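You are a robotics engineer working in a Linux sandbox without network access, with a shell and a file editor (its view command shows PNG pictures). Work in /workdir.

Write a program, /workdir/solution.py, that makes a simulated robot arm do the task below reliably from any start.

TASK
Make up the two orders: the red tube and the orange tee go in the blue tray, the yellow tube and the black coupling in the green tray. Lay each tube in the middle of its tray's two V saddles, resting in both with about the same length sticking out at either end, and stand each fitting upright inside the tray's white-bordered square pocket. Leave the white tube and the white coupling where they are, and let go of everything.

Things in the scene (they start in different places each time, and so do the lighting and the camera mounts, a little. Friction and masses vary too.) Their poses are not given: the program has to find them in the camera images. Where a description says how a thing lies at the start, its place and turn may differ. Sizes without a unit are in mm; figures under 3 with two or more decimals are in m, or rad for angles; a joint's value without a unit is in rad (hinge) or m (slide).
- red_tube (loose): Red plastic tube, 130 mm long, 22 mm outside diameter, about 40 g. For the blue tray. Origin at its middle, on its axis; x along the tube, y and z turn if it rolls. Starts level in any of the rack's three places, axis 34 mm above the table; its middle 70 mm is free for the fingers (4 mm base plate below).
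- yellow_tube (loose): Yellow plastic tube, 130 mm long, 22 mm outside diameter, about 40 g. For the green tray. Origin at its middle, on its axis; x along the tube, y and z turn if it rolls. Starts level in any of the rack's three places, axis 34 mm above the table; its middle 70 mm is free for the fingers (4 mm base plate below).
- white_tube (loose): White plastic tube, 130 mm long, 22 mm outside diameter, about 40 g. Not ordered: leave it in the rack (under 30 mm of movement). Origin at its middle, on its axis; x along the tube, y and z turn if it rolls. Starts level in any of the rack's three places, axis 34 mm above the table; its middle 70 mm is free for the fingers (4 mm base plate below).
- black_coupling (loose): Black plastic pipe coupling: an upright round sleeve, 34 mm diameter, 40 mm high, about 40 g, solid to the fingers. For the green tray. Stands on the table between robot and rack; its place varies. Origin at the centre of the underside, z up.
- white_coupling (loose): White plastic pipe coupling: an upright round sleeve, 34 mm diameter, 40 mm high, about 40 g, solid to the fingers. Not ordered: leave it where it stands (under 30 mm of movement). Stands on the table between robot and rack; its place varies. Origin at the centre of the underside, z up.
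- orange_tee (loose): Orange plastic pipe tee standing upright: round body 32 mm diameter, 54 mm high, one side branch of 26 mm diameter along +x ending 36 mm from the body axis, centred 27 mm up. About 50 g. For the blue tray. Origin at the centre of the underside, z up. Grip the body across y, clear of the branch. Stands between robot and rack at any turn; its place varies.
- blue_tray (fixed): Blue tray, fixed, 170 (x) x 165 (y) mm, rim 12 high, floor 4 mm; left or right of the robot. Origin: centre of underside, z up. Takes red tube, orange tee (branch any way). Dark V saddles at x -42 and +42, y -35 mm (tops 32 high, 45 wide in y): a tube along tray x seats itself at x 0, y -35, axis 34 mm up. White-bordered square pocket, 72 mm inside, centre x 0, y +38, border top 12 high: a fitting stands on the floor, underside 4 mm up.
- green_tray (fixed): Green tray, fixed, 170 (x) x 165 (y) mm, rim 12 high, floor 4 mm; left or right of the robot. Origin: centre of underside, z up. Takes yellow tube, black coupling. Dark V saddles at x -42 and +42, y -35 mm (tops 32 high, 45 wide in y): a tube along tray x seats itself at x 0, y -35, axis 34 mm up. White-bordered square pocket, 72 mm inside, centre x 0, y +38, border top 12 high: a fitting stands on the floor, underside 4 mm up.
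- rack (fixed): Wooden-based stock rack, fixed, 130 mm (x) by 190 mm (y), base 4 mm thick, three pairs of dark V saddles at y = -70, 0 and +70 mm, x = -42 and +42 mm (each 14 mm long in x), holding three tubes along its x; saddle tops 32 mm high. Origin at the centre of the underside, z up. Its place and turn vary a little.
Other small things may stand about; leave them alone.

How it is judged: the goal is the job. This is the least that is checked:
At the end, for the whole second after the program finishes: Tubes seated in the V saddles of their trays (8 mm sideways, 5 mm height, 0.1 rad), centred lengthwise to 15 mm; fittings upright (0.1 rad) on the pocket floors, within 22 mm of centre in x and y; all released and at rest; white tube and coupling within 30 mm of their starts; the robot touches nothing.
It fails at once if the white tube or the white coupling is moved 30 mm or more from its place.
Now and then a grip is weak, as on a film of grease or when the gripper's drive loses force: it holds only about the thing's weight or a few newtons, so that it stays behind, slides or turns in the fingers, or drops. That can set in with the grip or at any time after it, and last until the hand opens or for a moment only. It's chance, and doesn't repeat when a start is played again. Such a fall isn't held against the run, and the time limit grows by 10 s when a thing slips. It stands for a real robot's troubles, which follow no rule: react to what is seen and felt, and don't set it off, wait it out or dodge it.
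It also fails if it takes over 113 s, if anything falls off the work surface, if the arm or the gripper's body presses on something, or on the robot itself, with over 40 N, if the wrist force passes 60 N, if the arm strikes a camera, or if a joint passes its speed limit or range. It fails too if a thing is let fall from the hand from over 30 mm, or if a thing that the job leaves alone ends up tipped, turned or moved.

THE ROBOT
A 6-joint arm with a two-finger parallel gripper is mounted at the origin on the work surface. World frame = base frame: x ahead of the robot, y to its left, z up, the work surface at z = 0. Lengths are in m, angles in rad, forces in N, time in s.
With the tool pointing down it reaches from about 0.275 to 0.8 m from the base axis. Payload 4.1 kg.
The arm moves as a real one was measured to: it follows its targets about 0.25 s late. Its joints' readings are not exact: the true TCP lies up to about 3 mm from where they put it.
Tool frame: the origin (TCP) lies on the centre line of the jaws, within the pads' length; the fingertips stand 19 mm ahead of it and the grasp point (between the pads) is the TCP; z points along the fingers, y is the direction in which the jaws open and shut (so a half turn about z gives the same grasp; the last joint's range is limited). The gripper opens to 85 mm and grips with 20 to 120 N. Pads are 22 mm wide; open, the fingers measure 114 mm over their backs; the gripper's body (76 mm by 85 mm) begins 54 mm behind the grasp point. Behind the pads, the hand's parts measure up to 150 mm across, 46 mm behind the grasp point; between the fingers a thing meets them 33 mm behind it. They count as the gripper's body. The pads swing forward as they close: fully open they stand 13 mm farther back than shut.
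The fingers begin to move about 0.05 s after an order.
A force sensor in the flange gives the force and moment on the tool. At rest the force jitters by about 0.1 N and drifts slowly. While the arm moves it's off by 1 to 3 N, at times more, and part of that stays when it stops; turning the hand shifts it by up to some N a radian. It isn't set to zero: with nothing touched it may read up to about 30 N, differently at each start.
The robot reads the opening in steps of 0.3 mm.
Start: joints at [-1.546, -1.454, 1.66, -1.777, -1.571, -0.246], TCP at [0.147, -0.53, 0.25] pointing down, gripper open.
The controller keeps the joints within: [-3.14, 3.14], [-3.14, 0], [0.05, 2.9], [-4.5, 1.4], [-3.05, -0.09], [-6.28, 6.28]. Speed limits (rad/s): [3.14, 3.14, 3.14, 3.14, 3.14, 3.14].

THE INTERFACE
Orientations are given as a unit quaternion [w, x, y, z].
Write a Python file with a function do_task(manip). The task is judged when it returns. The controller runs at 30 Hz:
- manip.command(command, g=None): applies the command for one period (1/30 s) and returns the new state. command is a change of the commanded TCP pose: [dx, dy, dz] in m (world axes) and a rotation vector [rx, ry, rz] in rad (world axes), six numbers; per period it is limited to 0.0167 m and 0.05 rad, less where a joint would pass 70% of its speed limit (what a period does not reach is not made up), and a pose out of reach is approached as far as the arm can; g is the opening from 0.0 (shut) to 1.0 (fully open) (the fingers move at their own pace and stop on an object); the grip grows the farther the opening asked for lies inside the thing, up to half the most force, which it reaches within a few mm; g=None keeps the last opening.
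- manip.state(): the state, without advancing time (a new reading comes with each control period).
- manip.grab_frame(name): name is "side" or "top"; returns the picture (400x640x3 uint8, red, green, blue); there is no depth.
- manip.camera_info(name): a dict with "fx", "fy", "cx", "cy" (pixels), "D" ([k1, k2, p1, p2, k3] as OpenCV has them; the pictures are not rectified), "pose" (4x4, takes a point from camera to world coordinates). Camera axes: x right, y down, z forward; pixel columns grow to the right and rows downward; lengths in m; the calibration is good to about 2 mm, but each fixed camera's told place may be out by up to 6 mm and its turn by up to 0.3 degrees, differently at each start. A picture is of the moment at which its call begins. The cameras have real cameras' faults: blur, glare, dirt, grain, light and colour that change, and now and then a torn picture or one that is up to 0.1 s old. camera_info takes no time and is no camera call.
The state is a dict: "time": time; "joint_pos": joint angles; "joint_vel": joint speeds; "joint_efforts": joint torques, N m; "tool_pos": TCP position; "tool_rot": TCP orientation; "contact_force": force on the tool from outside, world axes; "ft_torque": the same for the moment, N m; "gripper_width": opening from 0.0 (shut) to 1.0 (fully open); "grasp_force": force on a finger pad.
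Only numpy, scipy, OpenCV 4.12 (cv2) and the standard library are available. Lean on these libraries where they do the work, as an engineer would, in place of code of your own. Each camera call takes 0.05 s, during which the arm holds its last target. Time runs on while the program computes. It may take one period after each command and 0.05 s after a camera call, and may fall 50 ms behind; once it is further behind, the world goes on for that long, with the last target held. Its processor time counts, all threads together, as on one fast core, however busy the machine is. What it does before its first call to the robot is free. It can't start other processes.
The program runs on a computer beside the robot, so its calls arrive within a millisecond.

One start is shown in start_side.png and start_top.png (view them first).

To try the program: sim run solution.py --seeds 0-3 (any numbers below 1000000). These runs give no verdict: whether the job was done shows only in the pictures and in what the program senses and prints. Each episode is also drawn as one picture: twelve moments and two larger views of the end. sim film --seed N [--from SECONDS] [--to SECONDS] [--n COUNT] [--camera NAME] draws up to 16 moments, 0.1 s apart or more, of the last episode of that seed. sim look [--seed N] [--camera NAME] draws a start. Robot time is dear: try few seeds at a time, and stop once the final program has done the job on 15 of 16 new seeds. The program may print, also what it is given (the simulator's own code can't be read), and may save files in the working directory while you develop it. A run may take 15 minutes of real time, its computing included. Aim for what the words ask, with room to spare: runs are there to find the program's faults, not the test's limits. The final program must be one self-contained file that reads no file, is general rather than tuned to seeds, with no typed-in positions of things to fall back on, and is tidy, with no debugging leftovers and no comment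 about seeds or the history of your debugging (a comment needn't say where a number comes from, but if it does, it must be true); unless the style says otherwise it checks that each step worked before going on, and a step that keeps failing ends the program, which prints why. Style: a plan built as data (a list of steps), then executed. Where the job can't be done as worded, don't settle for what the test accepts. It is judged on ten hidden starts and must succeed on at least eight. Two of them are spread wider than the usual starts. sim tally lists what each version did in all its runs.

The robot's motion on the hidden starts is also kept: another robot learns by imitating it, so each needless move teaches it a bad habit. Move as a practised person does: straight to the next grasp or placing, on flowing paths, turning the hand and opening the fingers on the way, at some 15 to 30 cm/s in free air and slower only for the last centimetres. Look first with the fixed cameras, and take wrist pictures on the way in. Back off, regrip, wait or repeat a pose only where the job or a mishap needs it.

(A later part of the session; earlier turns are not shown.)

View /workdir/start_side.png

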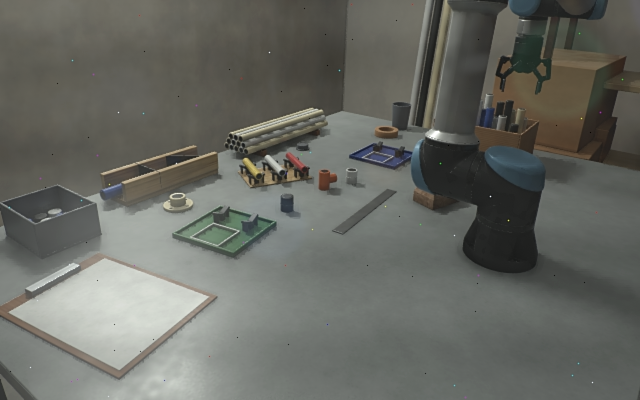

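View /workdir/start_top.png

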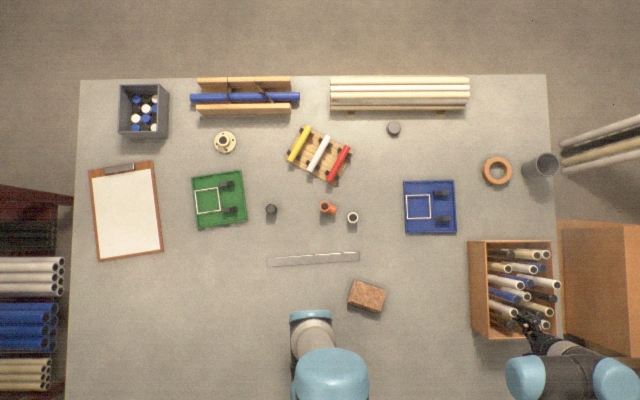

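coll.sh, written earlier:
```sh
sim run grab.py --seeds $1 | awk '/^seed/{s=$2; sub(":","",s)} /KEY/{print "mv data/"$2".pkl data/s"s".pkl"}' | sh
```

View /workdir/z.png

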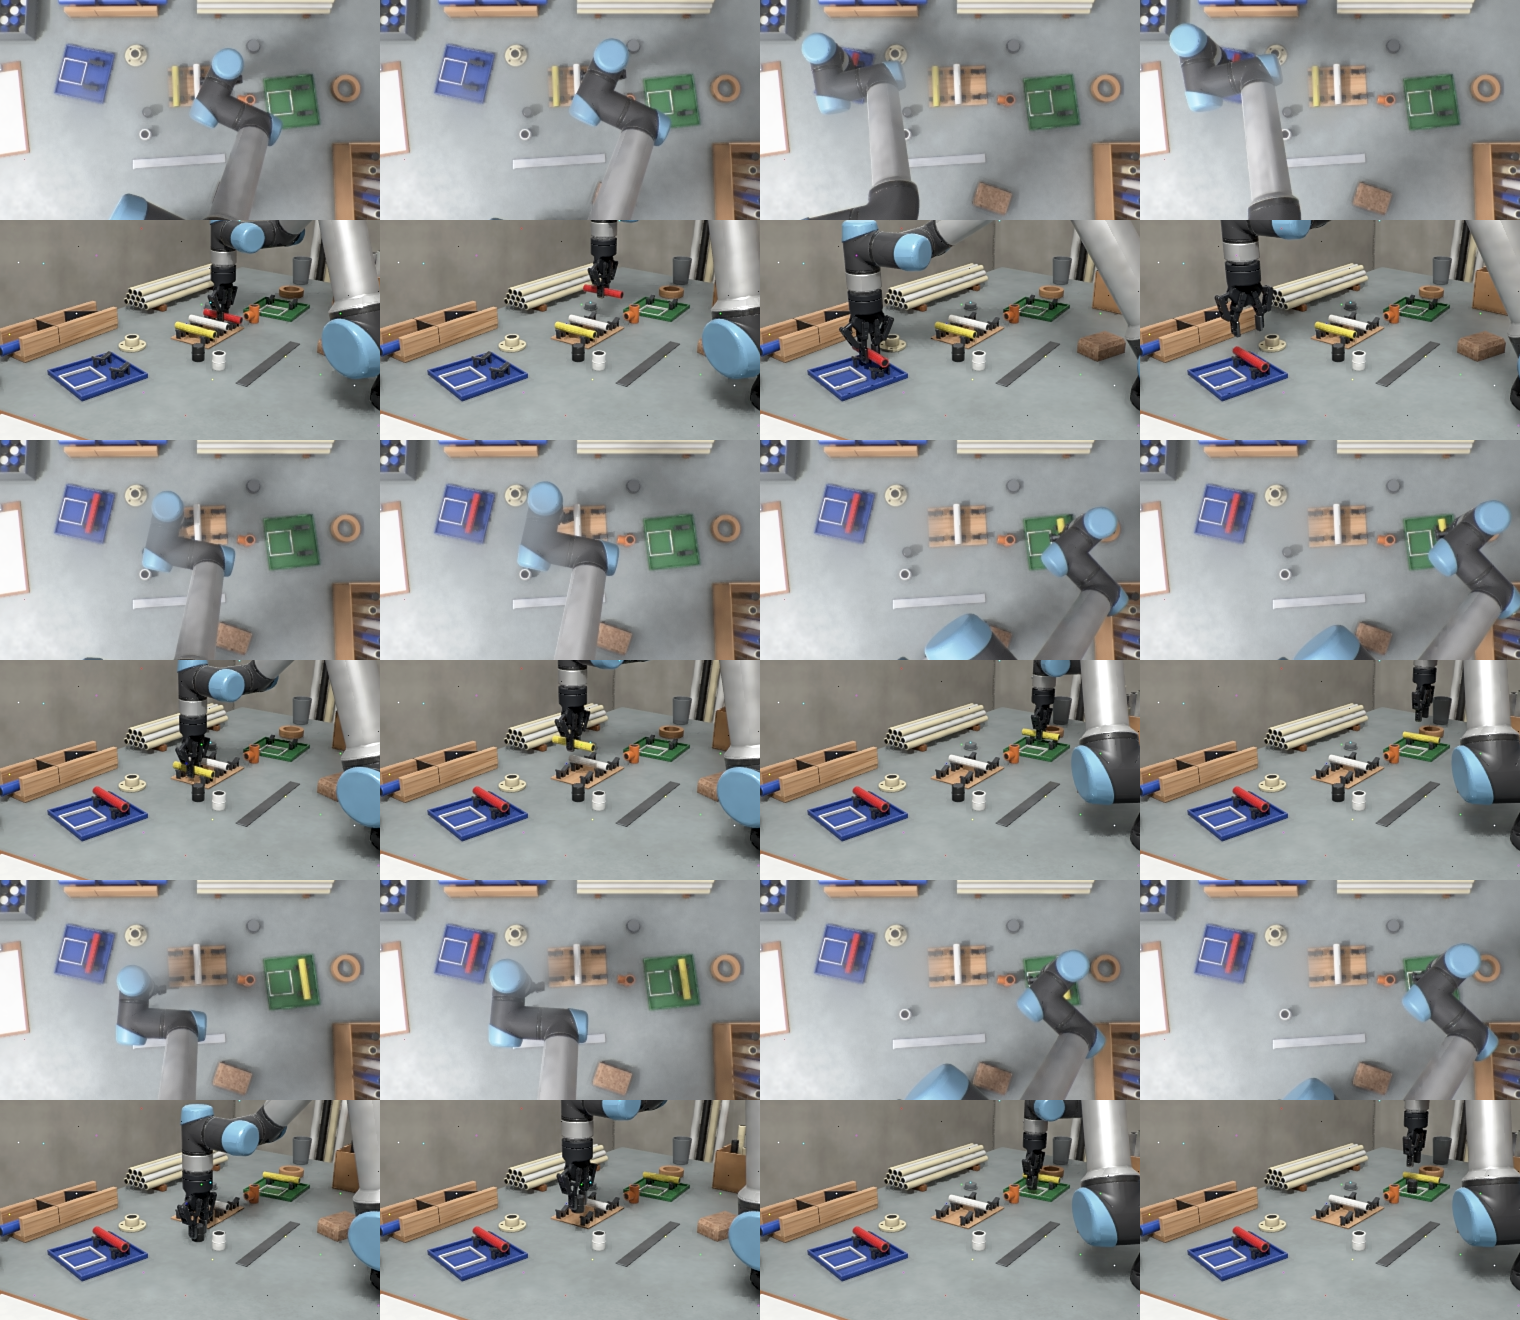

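```bash
cd /workdir; sed -i 's/range(6)/range(3)/' grab.py; sh coll.sh 24-71; python3 - <<'E'
import pickle,numpy as np
from scipy.optimize import least_squares
from scipy.signal import lfilter
log,_=pickle.load(open('exp.pkl','rb'));log=log[:155]
t=np.array([s['time'] for s in log]);c=np.array([s['cmd'] for s in log]);p=np.array([s['tool_pos'] for s in log])
T=np.arange(t[0]-.04,t[-1],.001)
def f(x):
    o=[]
    for k in range(3):
        u=np.interp(T-x[0],t,c[:,k])-c[0,k]
        for tau in x[1:]: a=np.exp(-.001/tau);u=lfilter([1-a],[1,-a],u)
        o.append(np.interp(t,T,u)+c[0,k]-p[:,k])
    return np.ravel(o)*1e3
r=least_squares(f,[.08,.12,.03]);print(r.x,r.fun.std())
s=open('vis.py').read()
s=s.replace('''class View:
    """One camera's picture, cleaned and balanced so that the table is grey."""

    def __init__(self, camera, frames):
        self.camera = camera
''','''def arm_mask(camera, tcp):
    """The pixels that the arm hides when its tool points down at tcp."""
    upper_arm, forearm, wrist_offset, wrist_length, tool_length = 0.425, 0.392, 0.133, 0.100, 0.254
    ahead, left = turn(heading(tcp) - np.arcsin(wrist_offset / np.hypot(*tcp[:2]))).apply([X, Y])
    shoulder, wrist3 = 0.1625 * Z, tcp + tool_length * Z
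    wrist2 = wrist3 - wrist_length * ahead
    wrist1 = wrist2 - wrist_offset * left
    span = np.linalg.norm(wrist1 - shoulder)
    rise = (np.arcsin((wrist1 - shoulder)[2] / span)
            + np.arccos(min(1, (upper_arm ** 2 + span ** 2 - forearm ** 2) / (2 * upper_arm * span))))
    elbow = shoulder + upper_arm * (np.cos(rise) * ahead + np.sin(rise) * Z)
    links = [(tcp + 0.02 * Z, wrist3 + 0.03 * Z, 0.050), (tcp + 0.05 * Z, tcp + 0.07 * Z, 0.068),
             (wrist3, wrist2 - 0.03 * ahead, 0.050), (wrist2, wrist1 - 0.03 * left, 0.050),
             (wrist1, elbow, 0.050), (elbow - 0.02 * left, elbow + 0.16 * left, 0.075),
             (elbow + 0.138 * left, shoulder + 0.138 * left, 0.062),
             (shoulder, shoulder + 0.16 * left, 0.078), (0 * Z, shoulder, 0.080)]
    mask = np.zeros(PICTURE_SHAPE, np.uint8)
    for start, end, radius in links:
        centres = np.linspace(start, end, 14)
        depths = (centres - camera.pos) @ camera.told_pose[:3, 2]
        for (u, v), depth in zip(camera.project(centres), depths):
            cv2.circle(mask, (round(u), round(v)), round(camera.matrix[0, 0] * radius / depth), 1, -1)
    return mask


class View:
    """One camera's picture, cleaned and balanced so that the table is grey."""

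    def __init__(self, camera, frames, tcp):
        self.camera = camera
        self.unhidden = 1 - arm_mask(camera, tcp)
''')
s=s.replace("CELL = 0.003 ","PICTURE_SHAPE = (400, 640)\nCELL = 0.003 ")
s=s.replace("found = cv2.findNonZero(silhouette(view, poses, margin))","found = cv2.findNonZero(silhouette(view, poses, margin) * view.unhidden)")
s=s.replace('''        polygons = [p for solid in MODELS[thing.kind] for p in outlines(self.camera, thing, solid)]
        shares''','''        polygons = [p for solid in MODELS[thing.kind] for p in outlines(self.camera, thing, solid)] if thing else []
        shares''')
s=s.replace('''

def fit(views''','''
    def explained(self, thing):
        """The share of the patch's unexplained detail that the thing accounts for."""
        return 1 - (np.sum(self.residual(thing) ** 2) + 0.02) / (np.sum(self.residual(None) ** 2) + 0.02)


def fit(views''')
a=s.index('def find_standing');b=s.index('def reconcile')
s=s[:a]+'''def find_standing(views, name, scene, allowed):
    """An ordered fitting that stands on the table."""
    (colour, kind), (top, side) = name.split("_"), views
    height = HEIGHT[kind] / 2
    yaws = np.arange(12 if kind == "tee" else 1) * np.pi / 6
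    matches = search(top, name, height, yaws, 4, weight=allowed * standing_out(side, colour, height))
    rated = []
    for score, thing in matches:
        if score < (0.7 if kind == "tee" else 0.35) * matches[0][0]:
            break
        if kind == "tee":
            middle = thing.to_world(0.010 * X)
            turns = [Thing(name, middle - turn(yaw).apply(0.010 * X), turn(yaw)) for yaw in yaws]
            thing = fit(views, likeliest(views, turns, scene), scene, PLANAR)
        else:
            thing = fit(views, thing, scene, SLIDE)
        ex=[Patch(view, [thing], scene).explained(thing) for view in views]
        rated.append((score**.5*(ex[0]+.1)*(ex[1]+.1), thing))
        DBG.append((name,score*10,*ex,rated[-1][0]*10,*thing.pos[:2]))
    score, thing = max(rated, key=lambda item: item[0])
    return thing if kind == "tee" else fit(views, thing, scene, SLIDE, margin=2)


'''+s[b:]
s=s.replace('''    for tray in trays:
        bare''','''    bare &= GRID[..., 0] < scene["rack"].pos[0] + 0.12      # fittings stand between robot and rack
    for tray in trays:
        bare''')
open('vis.py','w').write(s)
s=open('tv.py').read().replace("d[c][:3])","d[c][:3],d['state']['tool_pos'])").replace(",'shift',V.RES[-1][2].mean(0)[:2]*1e3,'maxres',np.abs(V.RES[-1][1]).max((0,2)))",",'res %.2f'%np.abs(V.RES[-1][1][:,:5]).max(),'dx %.2f'%max(sc[n].pos[0]-sc['rack'].pos[0] for n in list(sc)[-3:]))")
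open('tv.py','w').write(s)
E
python3 tv.py 0 72
```

```text
[0.05851928 0.1344381  0.04849362] 0.5551884432581801
0 0.70s [('or', [5.19, 0.78, 0.78, 5.55, 0.53, -0.22]), ('wc', [0.62, 0.12]), ('bl', [0.5, 0.62, 0.85, 1.53, 0.49, 0.1]), ('bl', [0.22, 0.09, 0.52, 0.18, 0.5, 0.09])] res 0.27 dx -0.05
1 0.67s [('or', [5.68, 0.74, 0.62, 4.56, 0.45, -0.1]), ('wc', [0.71, 0.11]), ('bl', [0.4, 0.5, 0.78, 1.07, 0.43, 0.25]), ('bl', [0.38, 0.31, 0.0, 0.08, 0.25, -0.22])] res 0.21 dx -0.02
2 0.77s [('or', [6.03, 0.7, 0.57, 4.17, 0.5, -0.06]), ('or', [4.31, 0.7, 0.57, 3.52, 0.5, -0.06]), ('wc', [0.96, 0.18]), ('bl', [0.65, 0.34, 0.74, 0.94, 0.41, 0.22]), ('bl', [0.26, 0.18, -0.15, -0.02, 0.46, -0.0])] res 0.22 dx -0.04
3 0.69s [('or', [5.03, 0.6, 0.58, 3.4, 0.55, 0.2]), ('wc', [0.63, 0.17]), ('bl', [1.01, 0.58, 0.85, 2.06, 0.56, -0.08])] res 0.32 dx -0.12
4 0.63s [('or', [5.66, 0.82, 0.65, 5.18, 0.48, -0.09]), ('wc', [0.73, 0.11]), ('bl', [0.81, 0.88, 0.72, 2.28, 0.48, 0.0])] res 0.10 dx -0.11
5 0.67s [('or', [5.82, 0.78, 0.78, 5.89, 0.45, -0.12]), ('wc', [0.45, 0.11]), ('bl', [0.59, 0.59, 0.89, 1.66, 0.53, -0.09]), ('bl', [0.28, -0.05, 0.63, 0.06, 0.54, -0.1])] res 0.16 dx -0.06
6 0.67s [('or', [4.73, 0.79, 0.65, 4.56, 0.54, 0.12]), ('wc', [0.77, 0.21]), ('bl', [0.64, 0.77, 0.82, 2.03, 0.44, -0.19]), ('bl', [0.46, 0.16, 0.0, 0.06, 0.26, -0.21])] res 0.14 dx -0.11
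7 0.65s [('or', [6.01, 0.71, 0.75, 5.34, 0.47, -0.03]), ('wc', [0.7, 0.17]), ('bl', [0.83, 0.65, 0.72, 1.78, 0.57, 0.05])] res 0.19 dx -0.11
8 0.68s [('or', [5.94, 0.75, 0.77, 5.68, 0.49, -0.18]), ('wc', [0.77, 0.11]), ('bl', [0.78, 0.75, 0.83, 2.21, 0.54, 0.14]), ('bl', [0.3, -0.18, -0.99, 0.12, 0.6, -0.05]), ('bl', [0.28, 0.1, -0.96, -0.29, 0.68, -0.06])] res 0.10 dx -0.09
9 0.67s [('or', [3.88, 0.74, 0.71, 4.24, 0.48, 0.02]), ('wc', [0.4, 0.36]), ('bl', [0.69, 0.65, 0.86, 1.88, 0.5, -0.11]), ('bl', [0.3, 0.25, 0.46, 0.34, 0.51, -0.13])] res 0.21 dx -0.17
10 0.60s [('or', [5.84, 0.75, 0.63, 4.76, 0.49, -0.11]), ('wc', [0.64, 0.17]), ('bl', [0.84, 0.68, 0.9, 2.24, 0.45, 0.07]), ('bl', [0.38, 0.37, 0.56, 0.61, 0.45, 0.06])] res 0.16 dx -0.18
11 0.66s [('or', [3.67, 0.82, 0.72, 4.54, 0.45, 0.08]), ('wc', [0.51, 0.19]), ('bl', [0.47, 0.76, 0.85, 1.76, 0.55, -0.15])] res 0.33 dx -0.12
12 0.70s [('or', [6.06, 0.76, 0.62, 4.83, 0.45, -0.04]), ('wc', [0.65, 0.13]), ('bl', [0.85, 0.72, 0.82, 2.19, 0.4, 0.21]), ('bl', [0.49, 0.17, -0.71, -0.36, 0.68, 0.08]), ('bl', [0.44, 0.21, 0.6, 0.45, 0.24, -0.11]), ('bl', [0.43, 0.3, -0.68, -0.48, 0.59, 0.08])] res 0.28 dx -0.15
13 0.67s [('or', [5.75, 0.69, 0.7, 4.78, 0.53, -0.05]), ('wc', [0.51, 0.15]), ('bl', [0.89, 0.67, 0.76, 1.97, 0.44, -0.12])] res 0.22 dx -0.11
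14 0.74s [('or', [6.02, 0.77, 0.51, 4.14, 0.47, -0.15]), ('wc', [0.65, 0.12]), ('bl', [0.9, 0.67, 0.8, 2.05, 0.52, 0.2]), ('bl', [0.51, 0.06, 0.71, 0.3, 0.5, 0.21]), ('bl', [0.34, 0.18, 0.09, 0.1, 0.65, 0.05]), ('bl', [0.34, 0.31, -0.11, -0.01, 0.62, -0.01])] res 0.44 dx -0.16
15 0.70s [('or', [2.99, 0.77, 0.61, 3.37, 0.43, 0.06]), ('wc', [0.67, 0.12]), ('bl', [0.41, 0.52, 0.28, 0.47, 0.41, -0.11]), ('bl', [0.27, 0.39, -0.09, 0.01, 0.57, 0.11]), ('bl', [0.24, 0.5, 0.52, 0.58, 0.48, 0.09]), ('bl', [0.2, 0.47, 0.19, 0.23, 0.4, 0.08])] res 0.51 dx -0.11
16 0.70s [('or', [5.43, 0.74, 0.63, 4.51, 0.54, -0.17]), ('wc', [0.8, 0.19]), ('bl', [0.94, 0.64, 0.86, 2.17, 0.55, -0.04]), ('bl', [0.5, -0.01, -0.4, -0.06, 0.58, 0.09]), ('bl', [0.47, -0.53, -0.39, 0.27, 0.66, 0.12])] res 0.16 dx -0.10
17 0.71s [('or', [5.39, 0.73, 0.8, 5.48, 0.46, 0.03]), ('wc', [0.55, 0.2]), ('bl', [0.7, 0.68, 0.81, 1.87, 0.43, -0.12]), ('bl', [0.39, 0.42, 0.49, 0.61, 0.44, -0.13])] res 0.18 dx -0.13
18 0.75s [('or', [5.69, 0.86, 0.68, 5.66, 0.47, -0.07]), ('wc', [0.5, 0.3]), ('bl', [0.25, 0.63, 0.83, 1.07, 0.51, 0.06]), ('bl', [0.2, 0.2, 0.01, 0.05, 0.26, -0.2]), ('bl', [0.13, -0.43, -1.01, 0.34, 0.66, 0.05]), ('bl', [0.09, -0.03, -0.12, -0.0, 0.58, 0.02])] res 0.15 dx -0.13
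19 0.76s [('or', [5.36, 0.76, 0.62, 4.55, 0.56, 0.06]), ('wc', [0.84, 0.14]), ('bl', [0.78, 0.31, 0.79, 1.02, 0.48, -0.02]), ('bl', [0.37, -0.27, -0.48, 0.12, 0.7, 0.26]), ('bl', [0.33, -0.02, -0.44, -0.05, 0.62, 0.24]), ('bl', [0.28, 0.63, 0.8, 1.1, 0.48, -0.02])] res 0.18 dx -0.12
20 0.62s [('or', [5.6, 0.8, 0.62, 4.81, 0.55, 0.13]), ('wc', [0.91, 0.1]), ('bl', [0.83, 0.63, 0.8, 1.89, 0.44, 0.04])] res 0.17 dx -0.03
21 0.74s [('or', [5.12, 0.71, 0.53, 3.66, 0.55, -0.04]), ('wc', [0.57, 0.16]), ('bl', [0.84, 0.69, 0.83, 2.11, 0.42, -0.05])] res 0.22 dx -0.13
22 0.71s [('or', [5.9, 0.58, 0.58, 3.58, 0.38, 0.24]), ('wc', [0.49, 0.32]), ('bl', [0.65, 0.56, 0.87, 1.65, 0.51, -0.08]), ('bl', [0.31, 0.34, 0.0, 0.08, 0.2, -0.23])] res 0.29 dx -0.15
23 0.70s [('or', [5.41, 0.68, 0.52, 3.55, 0.52, -0.0]), ('wc', [0.79, 0.13]), ('bl', [1.15, 0.29, 0.79, 1.19, 0.58, -0.18])] res 0.34 dx -0.08
24 0.72s [('or', [6.19, 0.77, 0.49, 4.0, 0.5, -0.08]), ('wc', [0.8, 0.27]), ('bl', [0.64, 0.45, 0.83, 1.29, 0.44, -0.01]), ('bl', [0.25, 0.34, 0.0, 0.07, 0.21, -0.23])] res 0.09 dx -0.10
25 0.78s [('or', [5.51, 0.72, 0.42, 3.17, 0.41, 0.21]), ('wc', [0.74, 0.11]), ('bl', [0.91, 0.3, 0.48, 0.69, 0.45, -0.07]), ('bl', [0.34, -0.13, -0.2, 0.01, 0.44, 0.03])] res 0.47 dx -0.06
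26 0.66s [('or', [5.84, 0.83, 0.65, 5.34, 0.45, -0.19]), ('wc', [0.68, 0.14]), ('bl', [0.73, 0.87, 0.9, 2.61, 0.49, -0.07]), ('bl', [0.55, 0.29, 0.0, 0.09, 0.25, -0.2])] res 0.12 dx -0.06
27 0.69s [('or', [5.12, 0.71, 0.61, 4.14, 0.49, 0.17]), ('wc', [0.83, 0.25]), ('bl', [0.64, 0.43, 0.67, 1.03, 0.46, 0.02])] res 0.19 dx -0.11
28 0.77s [('or', [5.5, 0.78, 0.73, 5.41, 0.44, 0.03]), ('wc', [0.77, 0.14]), ('bl', [0.53, -0.06, 0.41, 0.05, 0.58, -0.0]), ('bl', [0.43, 0.04, 0.61, 0.2, 0.38, 0.24]), ('bl', [0.35, -0.02, -0.24, -0.02, 0.51, -0.02]), ('bl', [0.33, 0.54, -0.07, 0.03, 0.42, -0.08])] res 0.77 dx -0.13
29 0.81s [('or', [5.47, 0.68, 0.31, 2.35, 0.44, 0.12]), ('wc', [0.77, 0.12]), ('bl', [0.48, 0.65, 0.84, 1.55, 0.51, -0.16]), ('bl', [0.22, 0.11, -0.18, -0.02, 0.48, -0.1]), ('bl', [0.21, -0.26, -0.53, 0.1, 0.45, 0.04]), ('bl', [0.19, 0.35, -0.13, -0.02, 0.47, -0.11])] res 0.19 dx -0.01
30 0.73s [('or', [6.43, 0.71, 0.72, 5.27, 0.5, -0.13]), ('wc', [0.82, 0.21]), ('bl', [0.74, 0.3, 0.7, 0.87, 0.4, 0.14]), ('bl', [0.42, 0.61, 0.86, 1.38, 0.4, 0.13]), ('bl', [0.41, -0.12, -0.41, 0.01, 0.51, 0.09]), ('bl', [0.41, -0.08, -0.51, -0.02, 0.58, 0.15])] res 0.40 dx -0.10
31 0.69s [('or', [4.51, 0.76, 0.69, 4.6, 0.58, -0.2]), ('wc', [0.84, 0.19]), ('bl', [0.36, 0.59, 0.8, 1.18, 0.41, 0.15]), ('bl', [0.17, 0.19, 0.0, 0.04, 0.26, -0.2])] res 0.40 dx -0.04
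32 0.64s [('or', [5.86, 0.74, 0.7, 5.1, 0.43, -0.08]), ('wc', [0.47, 0.09]), ('bl', [0.79, 0.73, 0.89, 2.32, 0.51, -0.24])] res 0.43 dx -0.04
33 0.69s [('or', [5.42, 0.79, 0.76, 5.61, 0.36, -0.23]), ('wc', [0.9, 0.32]), ('bl', [0.45, 0.39, 0.64, 0.76, 0.47, -0.0]), ('bl', [0.17, 0.39, 0.91, 0.65, 0.46, 0.01])] res 0.17 dx -0.17
34 0.71s [('or', [6.37, 0.65, 0.81, 5.44, 0.57, -0.08]), ('wc', [0.76, 0.12]), ('bl', [0.8, 0.39, 0.72, 1.14, 0.39, -0.1]), ('bl', [0.48, -0.33, -0.06, -0.02, 0.56, 0.18]), ('bl', [0.36, 0.46, 0.75, 0.91, 0.41, -0.12]), ('bl', [0.34, 0.22, 0.06, 0.09, 0.48, 0.18])] res 1.07 dx 0.03
35 0.67s [('or', [5.5, 0.81, 0.82, 6.15, 0.51, 0.02]), ('wc', [0.83, 0.13]), ('bl', [0.41, 0.73, 0.83, 1.57, 0.42, -0.13]), ('bl', [0.16, -0.49, -1.04, 0.46, 0.61, 0.19])] res 0.22 dx -0.16
36 0.69s [('or', [5.55, 0.65, 0.69, 4.45, 0.51, 0.22]), ('wc', [0.83, 0.18]), ('bl', [0.45, 0.55, 0.78, 1.22, 0.57, -0.12]), ('bl', [0.23, -0.26, 0.01, -0.03, 0.49, 0.12]), ('bl', [0.22, -0.05, -0.15, -0.0, 0.43, 0.08]), ('bl', [0.18, 0.65, -0.15, -0.05, 0.4, -0.09])] res 0.09 dx 0.06
37 0.69s [('or', [4.36, 0.71, 0.77, 4.68, 0.47, -0.18]), ('wc', [0.64, 0.23]), ('bl', [0.72, 0.49, 0.88, 1.55, 0.43, 0.06]), ('bl', [0.29, 0.27, 0.17, 0.17, 0.44, 0.04])] res 0.16 dx -0.19
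38 0.74s [('or', [5.77, 0.69, 0.76, 5.21, 0.41, -0.14]), ('wc', [0.78, 0.13]), ('bl', [0.78, 0.23, 0.65, 0.69, 0.41, 0.19]), ('bl', [0.42, 0.28, 0.28, 0.29, 0.43, -0.01]), ('bl', [0.39, 0.09, 0.01, 0.04, 0.5, -0.01]), ('bl', [0.37, 0.31, -0.05, 0.04, 0.52, 0.05])] res 0.54 dx -0.14
39 cannot see the yellow_tube (match 0.29)
Traceback (most recent call last):
  File "/workdir/tv.py", line 12, in <module>
    print(s,'%.2fs'%(time.process_time()-t),[(x[0][:2],np.array(x[1:],float).round(2).tolist()) for x in V.DBG],'res %.2f'%np.abs(V.RES[-1][1][:,:5]).max(),'dx %.2f'%max(sc[n].pos[0]-sc['rack'].pos[0] for n in list(sc)[-3:]))
                                                                                                                                                                      ~~~^^^^^^^^^^^^^^^^^^^^^^^^^^^^^^^^^^^^^^^^^^^^^^^^^^^^^^^
ValueError: max() iterable argument is empty
```

```bash
cd /workdir; sed -i 's/print(s,e);sc={}/print(s,e);continue/' tv.py; python3 tv.py 39 72 | cut -c1-330; cat > sh.py <<'E'
import pickle,cv2,numpy as np,sys
T=[]
for s in sys.argv[1:]:
    d=pickle.load(open(f'data/s{s}.pkl','rb'))
    r=[cv2.resize(d[c][0][b[1]:b[1]+200,b[0]:b[0]+330,::-1],None,fx=2,fy=2,interpolation=cv2.INTER_CUBIC) for c,b in(('top',(150,100)),('side',(130,110)))]
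    cv2.putText(r[0],s,(5,25),0,0.8,(0,255,255),2);T.append(np.vstack(r))
while len(T)%3:T.append(T[0]*0)
cv2.imwrite('z.png',np.vstack([np.hstack(T[i:i+3]) for i in range(0,len(T),3)]))
E
python3 sh.py 28 39 34 38 25 33
```

View /workdir/z.png

```text
39 cannot see the yellow_tube (match 0.29)
40 0.66s [('or', [5.92, 0.75, 0.86, 6.27, 0.41, -0.22]), ('wc', [0.66, 0.24]), ('bl', [0.79, 0.65, 0.85, 2.02, 0.51, -0.09]), ('bl', [0.35, 0.07, 0.38, 0.15, 0.52, -0.11])] res 0.18 dx -0.15
41 0.63s [('or', [5.0, 0.8, 0.71, 5.12, 0.52, -0.09]), ('wc', [0.63, 0.17]), ('bl', [0.86, 0.61, 0.82, 1.92, 0.46, -0.14])] res 0.24 dx -0.01
42 0.71s [('or', [5.59, 0.62, 0.72, 4.43, 0.55, -0.05]), ('wc', [0.66, 0.1]), ('bl', [0.89, 0.59, 0.69, 1.62, 0.47, 0.06]), ('bl', [0.38, -0.83, 0.54, -0.91, 0.45, 0.09]), ('bl', [0.32, 0.14, 0.13, 0.1, 0.7, 0.06])] res 0.36 dx -0.12
43 0.70s [('or', [5.9, 0.77, 0.81, 6.07, 0.42, -0.02]), ('wc', [0.93, 0.2]), ('bl', [0.48, 0.42, 0.86, 1.08, 0.55, 0.19]), ('bl', [0.22, 0.5, 0.9, 0.88, 0.54, 0.19]), ('bl', [0.17, 0.16, 0.0, 0.03, 0.25, -0.22])] res 0.18 dx -0.05
44 0.63s [('or', [5.61, 0.67, 0.64, 4.3, 0.51, 0.03]), ('wc', [0.64, 0.18]), ('bl', [0.7, 0.58, 0.85, 1.71, 0.47, -0.07])] res 0.24 dx -0.12
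45 0.68s [('or', [4.55, 0.67, 0.69, 4.08, 0.47, -0.03]), ('wc', [0.48, 0.26]), ('bl', [0.39, 0.74, 0.84, 1.57, 0.5, -0.12]), ('bl', [0.21, 0.28, 0.0, 0.06, 0.26, -0.21]), ('bl', [0.16, 0.23, 0.73, 0.35, 0.5, -0.13])] res 0.19 dx -0.19
46 0.64s [('or', [5.47, 0.85, 0.77, 6.16, 0.48, -0.02]), ('wc', [0.77, 0.13]), ('bl', [0.65, 0.79, 0.9, 2.27, 0.57, -0.02])] res 0.11 dx -0.12
47 0.70s [('or', [5.35, 0.71, 0.58, 4.06, 0.45, -0.03]), ('wc', [0.83, 0.11]), ('bl', [0.57, 0.54, 0.76, 1.31, 0.38, 0.24]), ('bl', [0.21, 0.33, 0.0, 0.06, 0.2, -0.23])] res 0.22 dx -0.02
48 0.67s [('or', [5.43, 0.83, 0.71, 5.56, 0.47, 0.02]), ('wc', [0.8, 0.24]), ('bl', [0.86, 0.61, 0.8, 1.87, 0.58, 0.05])] res 0.19 dx -0.07
49 0.68s [('or', [4.55, 0.71, 0.52, 3.38, 0.54, 0.06]), ('wc', [0.75, 0.09]), ('bl', [0.76, 0.64, 0.85, 1.94, 0.4, -0.2]), ('bl', [0.33, 0.37, 0.0, 0.09, 0.2, -0.24])] res 0.21 dx -0.11
50 0.73s [('or', [5.19, 0.78, 0.53, 3.98, 0.43, 0.2]), ('wc', [0.82, 0.16]), ('bl', [0.67, 0.55, 0.78, 1.5, 0.44, -0.09]), ('bl', [0.34, -0.24, -0.81, 0.18, 0.61, 0.16]), ('bl', [0.31, 0.3, -0.8, -0.5, 0.52, 0.17])] res 0.28 dx -0.12
51 0.69s [('or', [5.79, 0.69, 0.79, 5.39, 0.44, -0.02]), ('wc', [0.73, 0.26]), ('bl', [0.51, 0.47, 0.91, 1.3, 0.55, -0.09]), ('bl', [0.42, 0.18, 0.72, 0.46, 0.55, -0.1]), ('bl', [0.18, 0.46, 0.13, 0.17, 0.45, 0.05])] res 0.26 dx -0.06
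52 0.66s [('or', [6.14, 0.67, 0.79, 5.33, 0.43, 0.01]), ('wc', [0.76, 0.11]), ('bl', [1.06, 0.53, 0.79, 1.84, 0.38, -0.22]), ('bl', [0.48, -0.17, 0.73, -0.12, 0.38, -0.21])] res 0.26 dx -0.23
53 0.68s [('or', [5.26, 0.76, 0.66, 4.71, 0.48, 0.11]), ('wc', [0.8, 0.12]), ('bl', [1.37, 0.36, 0.65, 1.28, 0.37, -0.2])] res 2.93 dx -0.14
54 0.67s [('or', [5.0, 0.82, 0.79, 5.75, 0.43, -0.02]), ('wc', [0.53, 0.09]), ('bl', [0.68, 0.89, 0.85, 2.45, 0.44, -0.16])] res 0.36 dx -0.11
55 0.66s [('or', [6.21, 0.76, 0.86, 6.53, 0.4, -0.15]), ('wc', [0.68, 0.12]), ('bl', [0.74, 0.66, 0.81, 1.88, 0.5, 0.0]), ('bl', [0.29, 0.29, 0.52, 0.41, 0.51, -0.01])] res 0.18 dx -0.13
56 0.73s [('or', [2.26, 0.62, 0.73, 2.83, 0.44, 0.0]), ('wc', [0.44, 0.3]), ('bl', [0.56, 0.28, 0.63, 0.65, 0.46, 0.07]), ('bl', [0.21, 0.34, 0.0, 0.06, 0.25, -0.23])] res 0.17 dx -0.14
57 0.69s [('or', [4.97, 0.69, 0.85, 5.27, 0.48, 0.17]), ('wc', [0.65, 0.17]), ('bl', [0.77, 0.76, 0.9, 2.38, 0.52, -0.21]), ('bl', [0.37, 0.28, 0.76, 0.63, 0.53, -0.22])] res 0.13 dx -0.10
58 0.65s [('or', [3.7, 0.83, 0.86, 5.41, 0.42, -0.11]), ('wc', [0.62, 0.17]), ('bl', [0.47, 0.88, 0.9, 2.12, 0.53, -0.17])] res 0.56 dx -0.05
59 0.70s [('or', [5.65, 0.7, 0.65, 4.52, 0.53, -0.14]), ('wc', [0.66, 0.21]), ('bl', [0.69, 0.58, 0.82, 1.64, 0.48, 0.23]), ('bl', [0.3, 0.21, -0.24, -0.07, 0.58, 0.01])] res 0.17 dx -0.13
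60 0.73s [('or', [5.22, 0.79, 0.74, 5.41, 0.46, 0.02]), ('wc', [0.69, 0.08]), ('bl', [0.93, 0.64, 0.87, 2.18, 0.41, -0.21]), ('bl', [0.41, 0.04, -0.38, -0.08, 0.55, 0.14]), ('bl', [0.4, -0.48, -0.91, 0.62, 0.64, 0.15])] res 0.13 dx -0.14
61 0.70s [('or', [5.59, 0.72, 0.64, 4.53, 0.38, -0.2]), ('wc', [0.75, 0.12]), ('bl', [0.6, 0.42, 0.81, 1.17, 0.41, 0.11]), ('bl', [0.27, 0.11, 0.0, 0.03, 0.18, -0.24])] res 0.09 dx -0.05
62 0.69s [('or', [5.96, 0.8, 0.8, 6.24, 0.52, 0.08]), ('wc', [0.68, 0.22]), ('bl', [0.38, 0.77, 0.81, 1.52, 0.5, -0.06]), ('bl', [0.21, 0.21, 0.31, 0.19, 0.8, -0.15]), ('bl', [0.17, -0.26, 0.0, -0.02, 0.26, -0.21]), ('bl', [0.16, 0.2, 0.31, 0.16, 0.8, -0.18])] res 0.10 dx -0.18
63 0.69s [('or', [5.2, 0.7, 0.54, 3.73, 0.47, 0.12]), ('wc', [0.83, 0.3]), ('bl', [0.65, 0.53, 0.79, 1.43, 0.46, -0.11]), ('bl', [0.25, -0.01, -0.18, -0.01, 0.53, -0.01])] res 0.27 dx -0.12
64 0.67s [('or', [5.05, 0.75, 0.84, 5.64, 0.53, -0.12]), ('wc', [0.55, 0.24]), ('bl', [0.72, 0.66, 0.88, 1.99, 0.51, 0.14]), ('bl', [0.38, 0.27, 0.63, 0.53, 0.52, 0.13])] res 0.16 dx -0.16
65 0.74s [('or', [4.93, 0.75, 0.49, 3.53, 0.48, -0.17]), ('wc', [0.86, 0.11]), ('bl', [0.75, 0.5, 0.85, 1.55, 0.44, 0.12]), ('bl', [0.43, 0.28, 0.63, 0.58, 0.24, -0.11]), ('bl', [0.43, -0.16, 0.56, -0.09, 0.42, 0.14]), ('bl', [0.39, 0.18, -0.93, -0.46, 0.63, 0.17])] res 0.20 dx -0.22
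66 0.67s [('or', [4.6, 0.81, 0.57, 4.09, 0.56, -0.12]), ('wc', [0.79, 0.19]), ('bl', [0.41, 0.68, 0.83, 1.48, 0.46, -0.04]), ('bl', [0.3, 0.3, 0.0, 0.07, 0.26, -0.21])] res 0.15 dx -0.02
67 0.66s [('or', [5.37, 0.73, 0.69, 4.83, 0.48, 0.02]), ('wc', [0.77, 0.19]), ('bl', [0.53, 0.59, 0.91, 1.61, 0.52, 0.23])] res 0.18 dx -0.07
68 0.74s [('or', [4.56, 0.78, 0.44, 3.18, 0.42, 0.1]), ('wc', [0.9, 0.18]), ('bl', [0.64, 0.7, 0.7, 1.62, 0.54, 0.12]), ('bl', [0.4, -0.32, -0.07, -0.01, 0.55, 0.04]), ('bl', [0.24, 0.29, 0.54, 0.38, 0.54, 0.13])] res 0.21 dx 0.02
69 0.68s [('or', [4.51, 0.69, 0.64, 3.91, 0.53, 0.19]), ('wc', [0.83, 0.13]), ('bl', [1.12, 0.36, 0.68, 1.18, 0.5, -0.03]), ('bl', [0.47, 0.17, -0.61, -0.29, 0.52, 0.14]), ('bl', [0.44, 0.57, 0.51, 0.86, 0.45, -0.09])] res 0.44 dx -0.08
70 0.71s [('or', [5.4, 0.8, 0.56, 4.38, 0.49, 0.04]), ('wc', [0.96, 0.17]), ('bl', [0.63, 0.28, 0.86, 0.93, 0.43, -0.03]), ('bl', [0.31, -0.28, -0.24, 0.04, 0.69, -0.07]), ('bl', [0.27, -0.08, -0.7, -0.02, 0.61, -0.06])] res 0.21 dx -0.16
71 0.69s [('or', [5.53, 0.57, 0.59, 3.43, 0.4, 0.23]), ('wc', [0.77, 0.15]), ('bl', [0.54, 0.62, 0.75, 1.43, 0.46, -0.1])] res 0.42 dx 0.03
['blue_tray', 'green_tray', 'rack', 'red_tube', 'yellow_tube', 'white_tube', 'orange_tee', 'white_coupling', 'black_coupling']
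mean [[[ 0.   -0.02 -0.03 -0.01  0.02  0.12]
  [ 0.04 -0.   -0.02 -0.   -0.03 -0.1 ]]

 [[-0.11  0.01  0.03  0.01  0.01 -0.  ]
  [ 0.04 -0.04 -0.03 -0.03  0.08  0.49]]]
std [[[0.06 0.06 0.09 0.05 0.09 0.17]
  [0.1  0.11 0.09 0.07 0.1  0.26]]

 [[0.51 0.09 0.09 0.07 0.11 0.23]
  [0.53 0.09 0.17 0.11 0.15 0.45]]]
cam [1.76 1.75 1.36 1.02 0.93 0.91 1.76 1.75 2.03 1.62 1.11 1.26] [-0.21 -0.15 -0.11 -0.02  0.13 -0.01  0.21  0.15 -0.19 -0.31  0.3   0.15]
```

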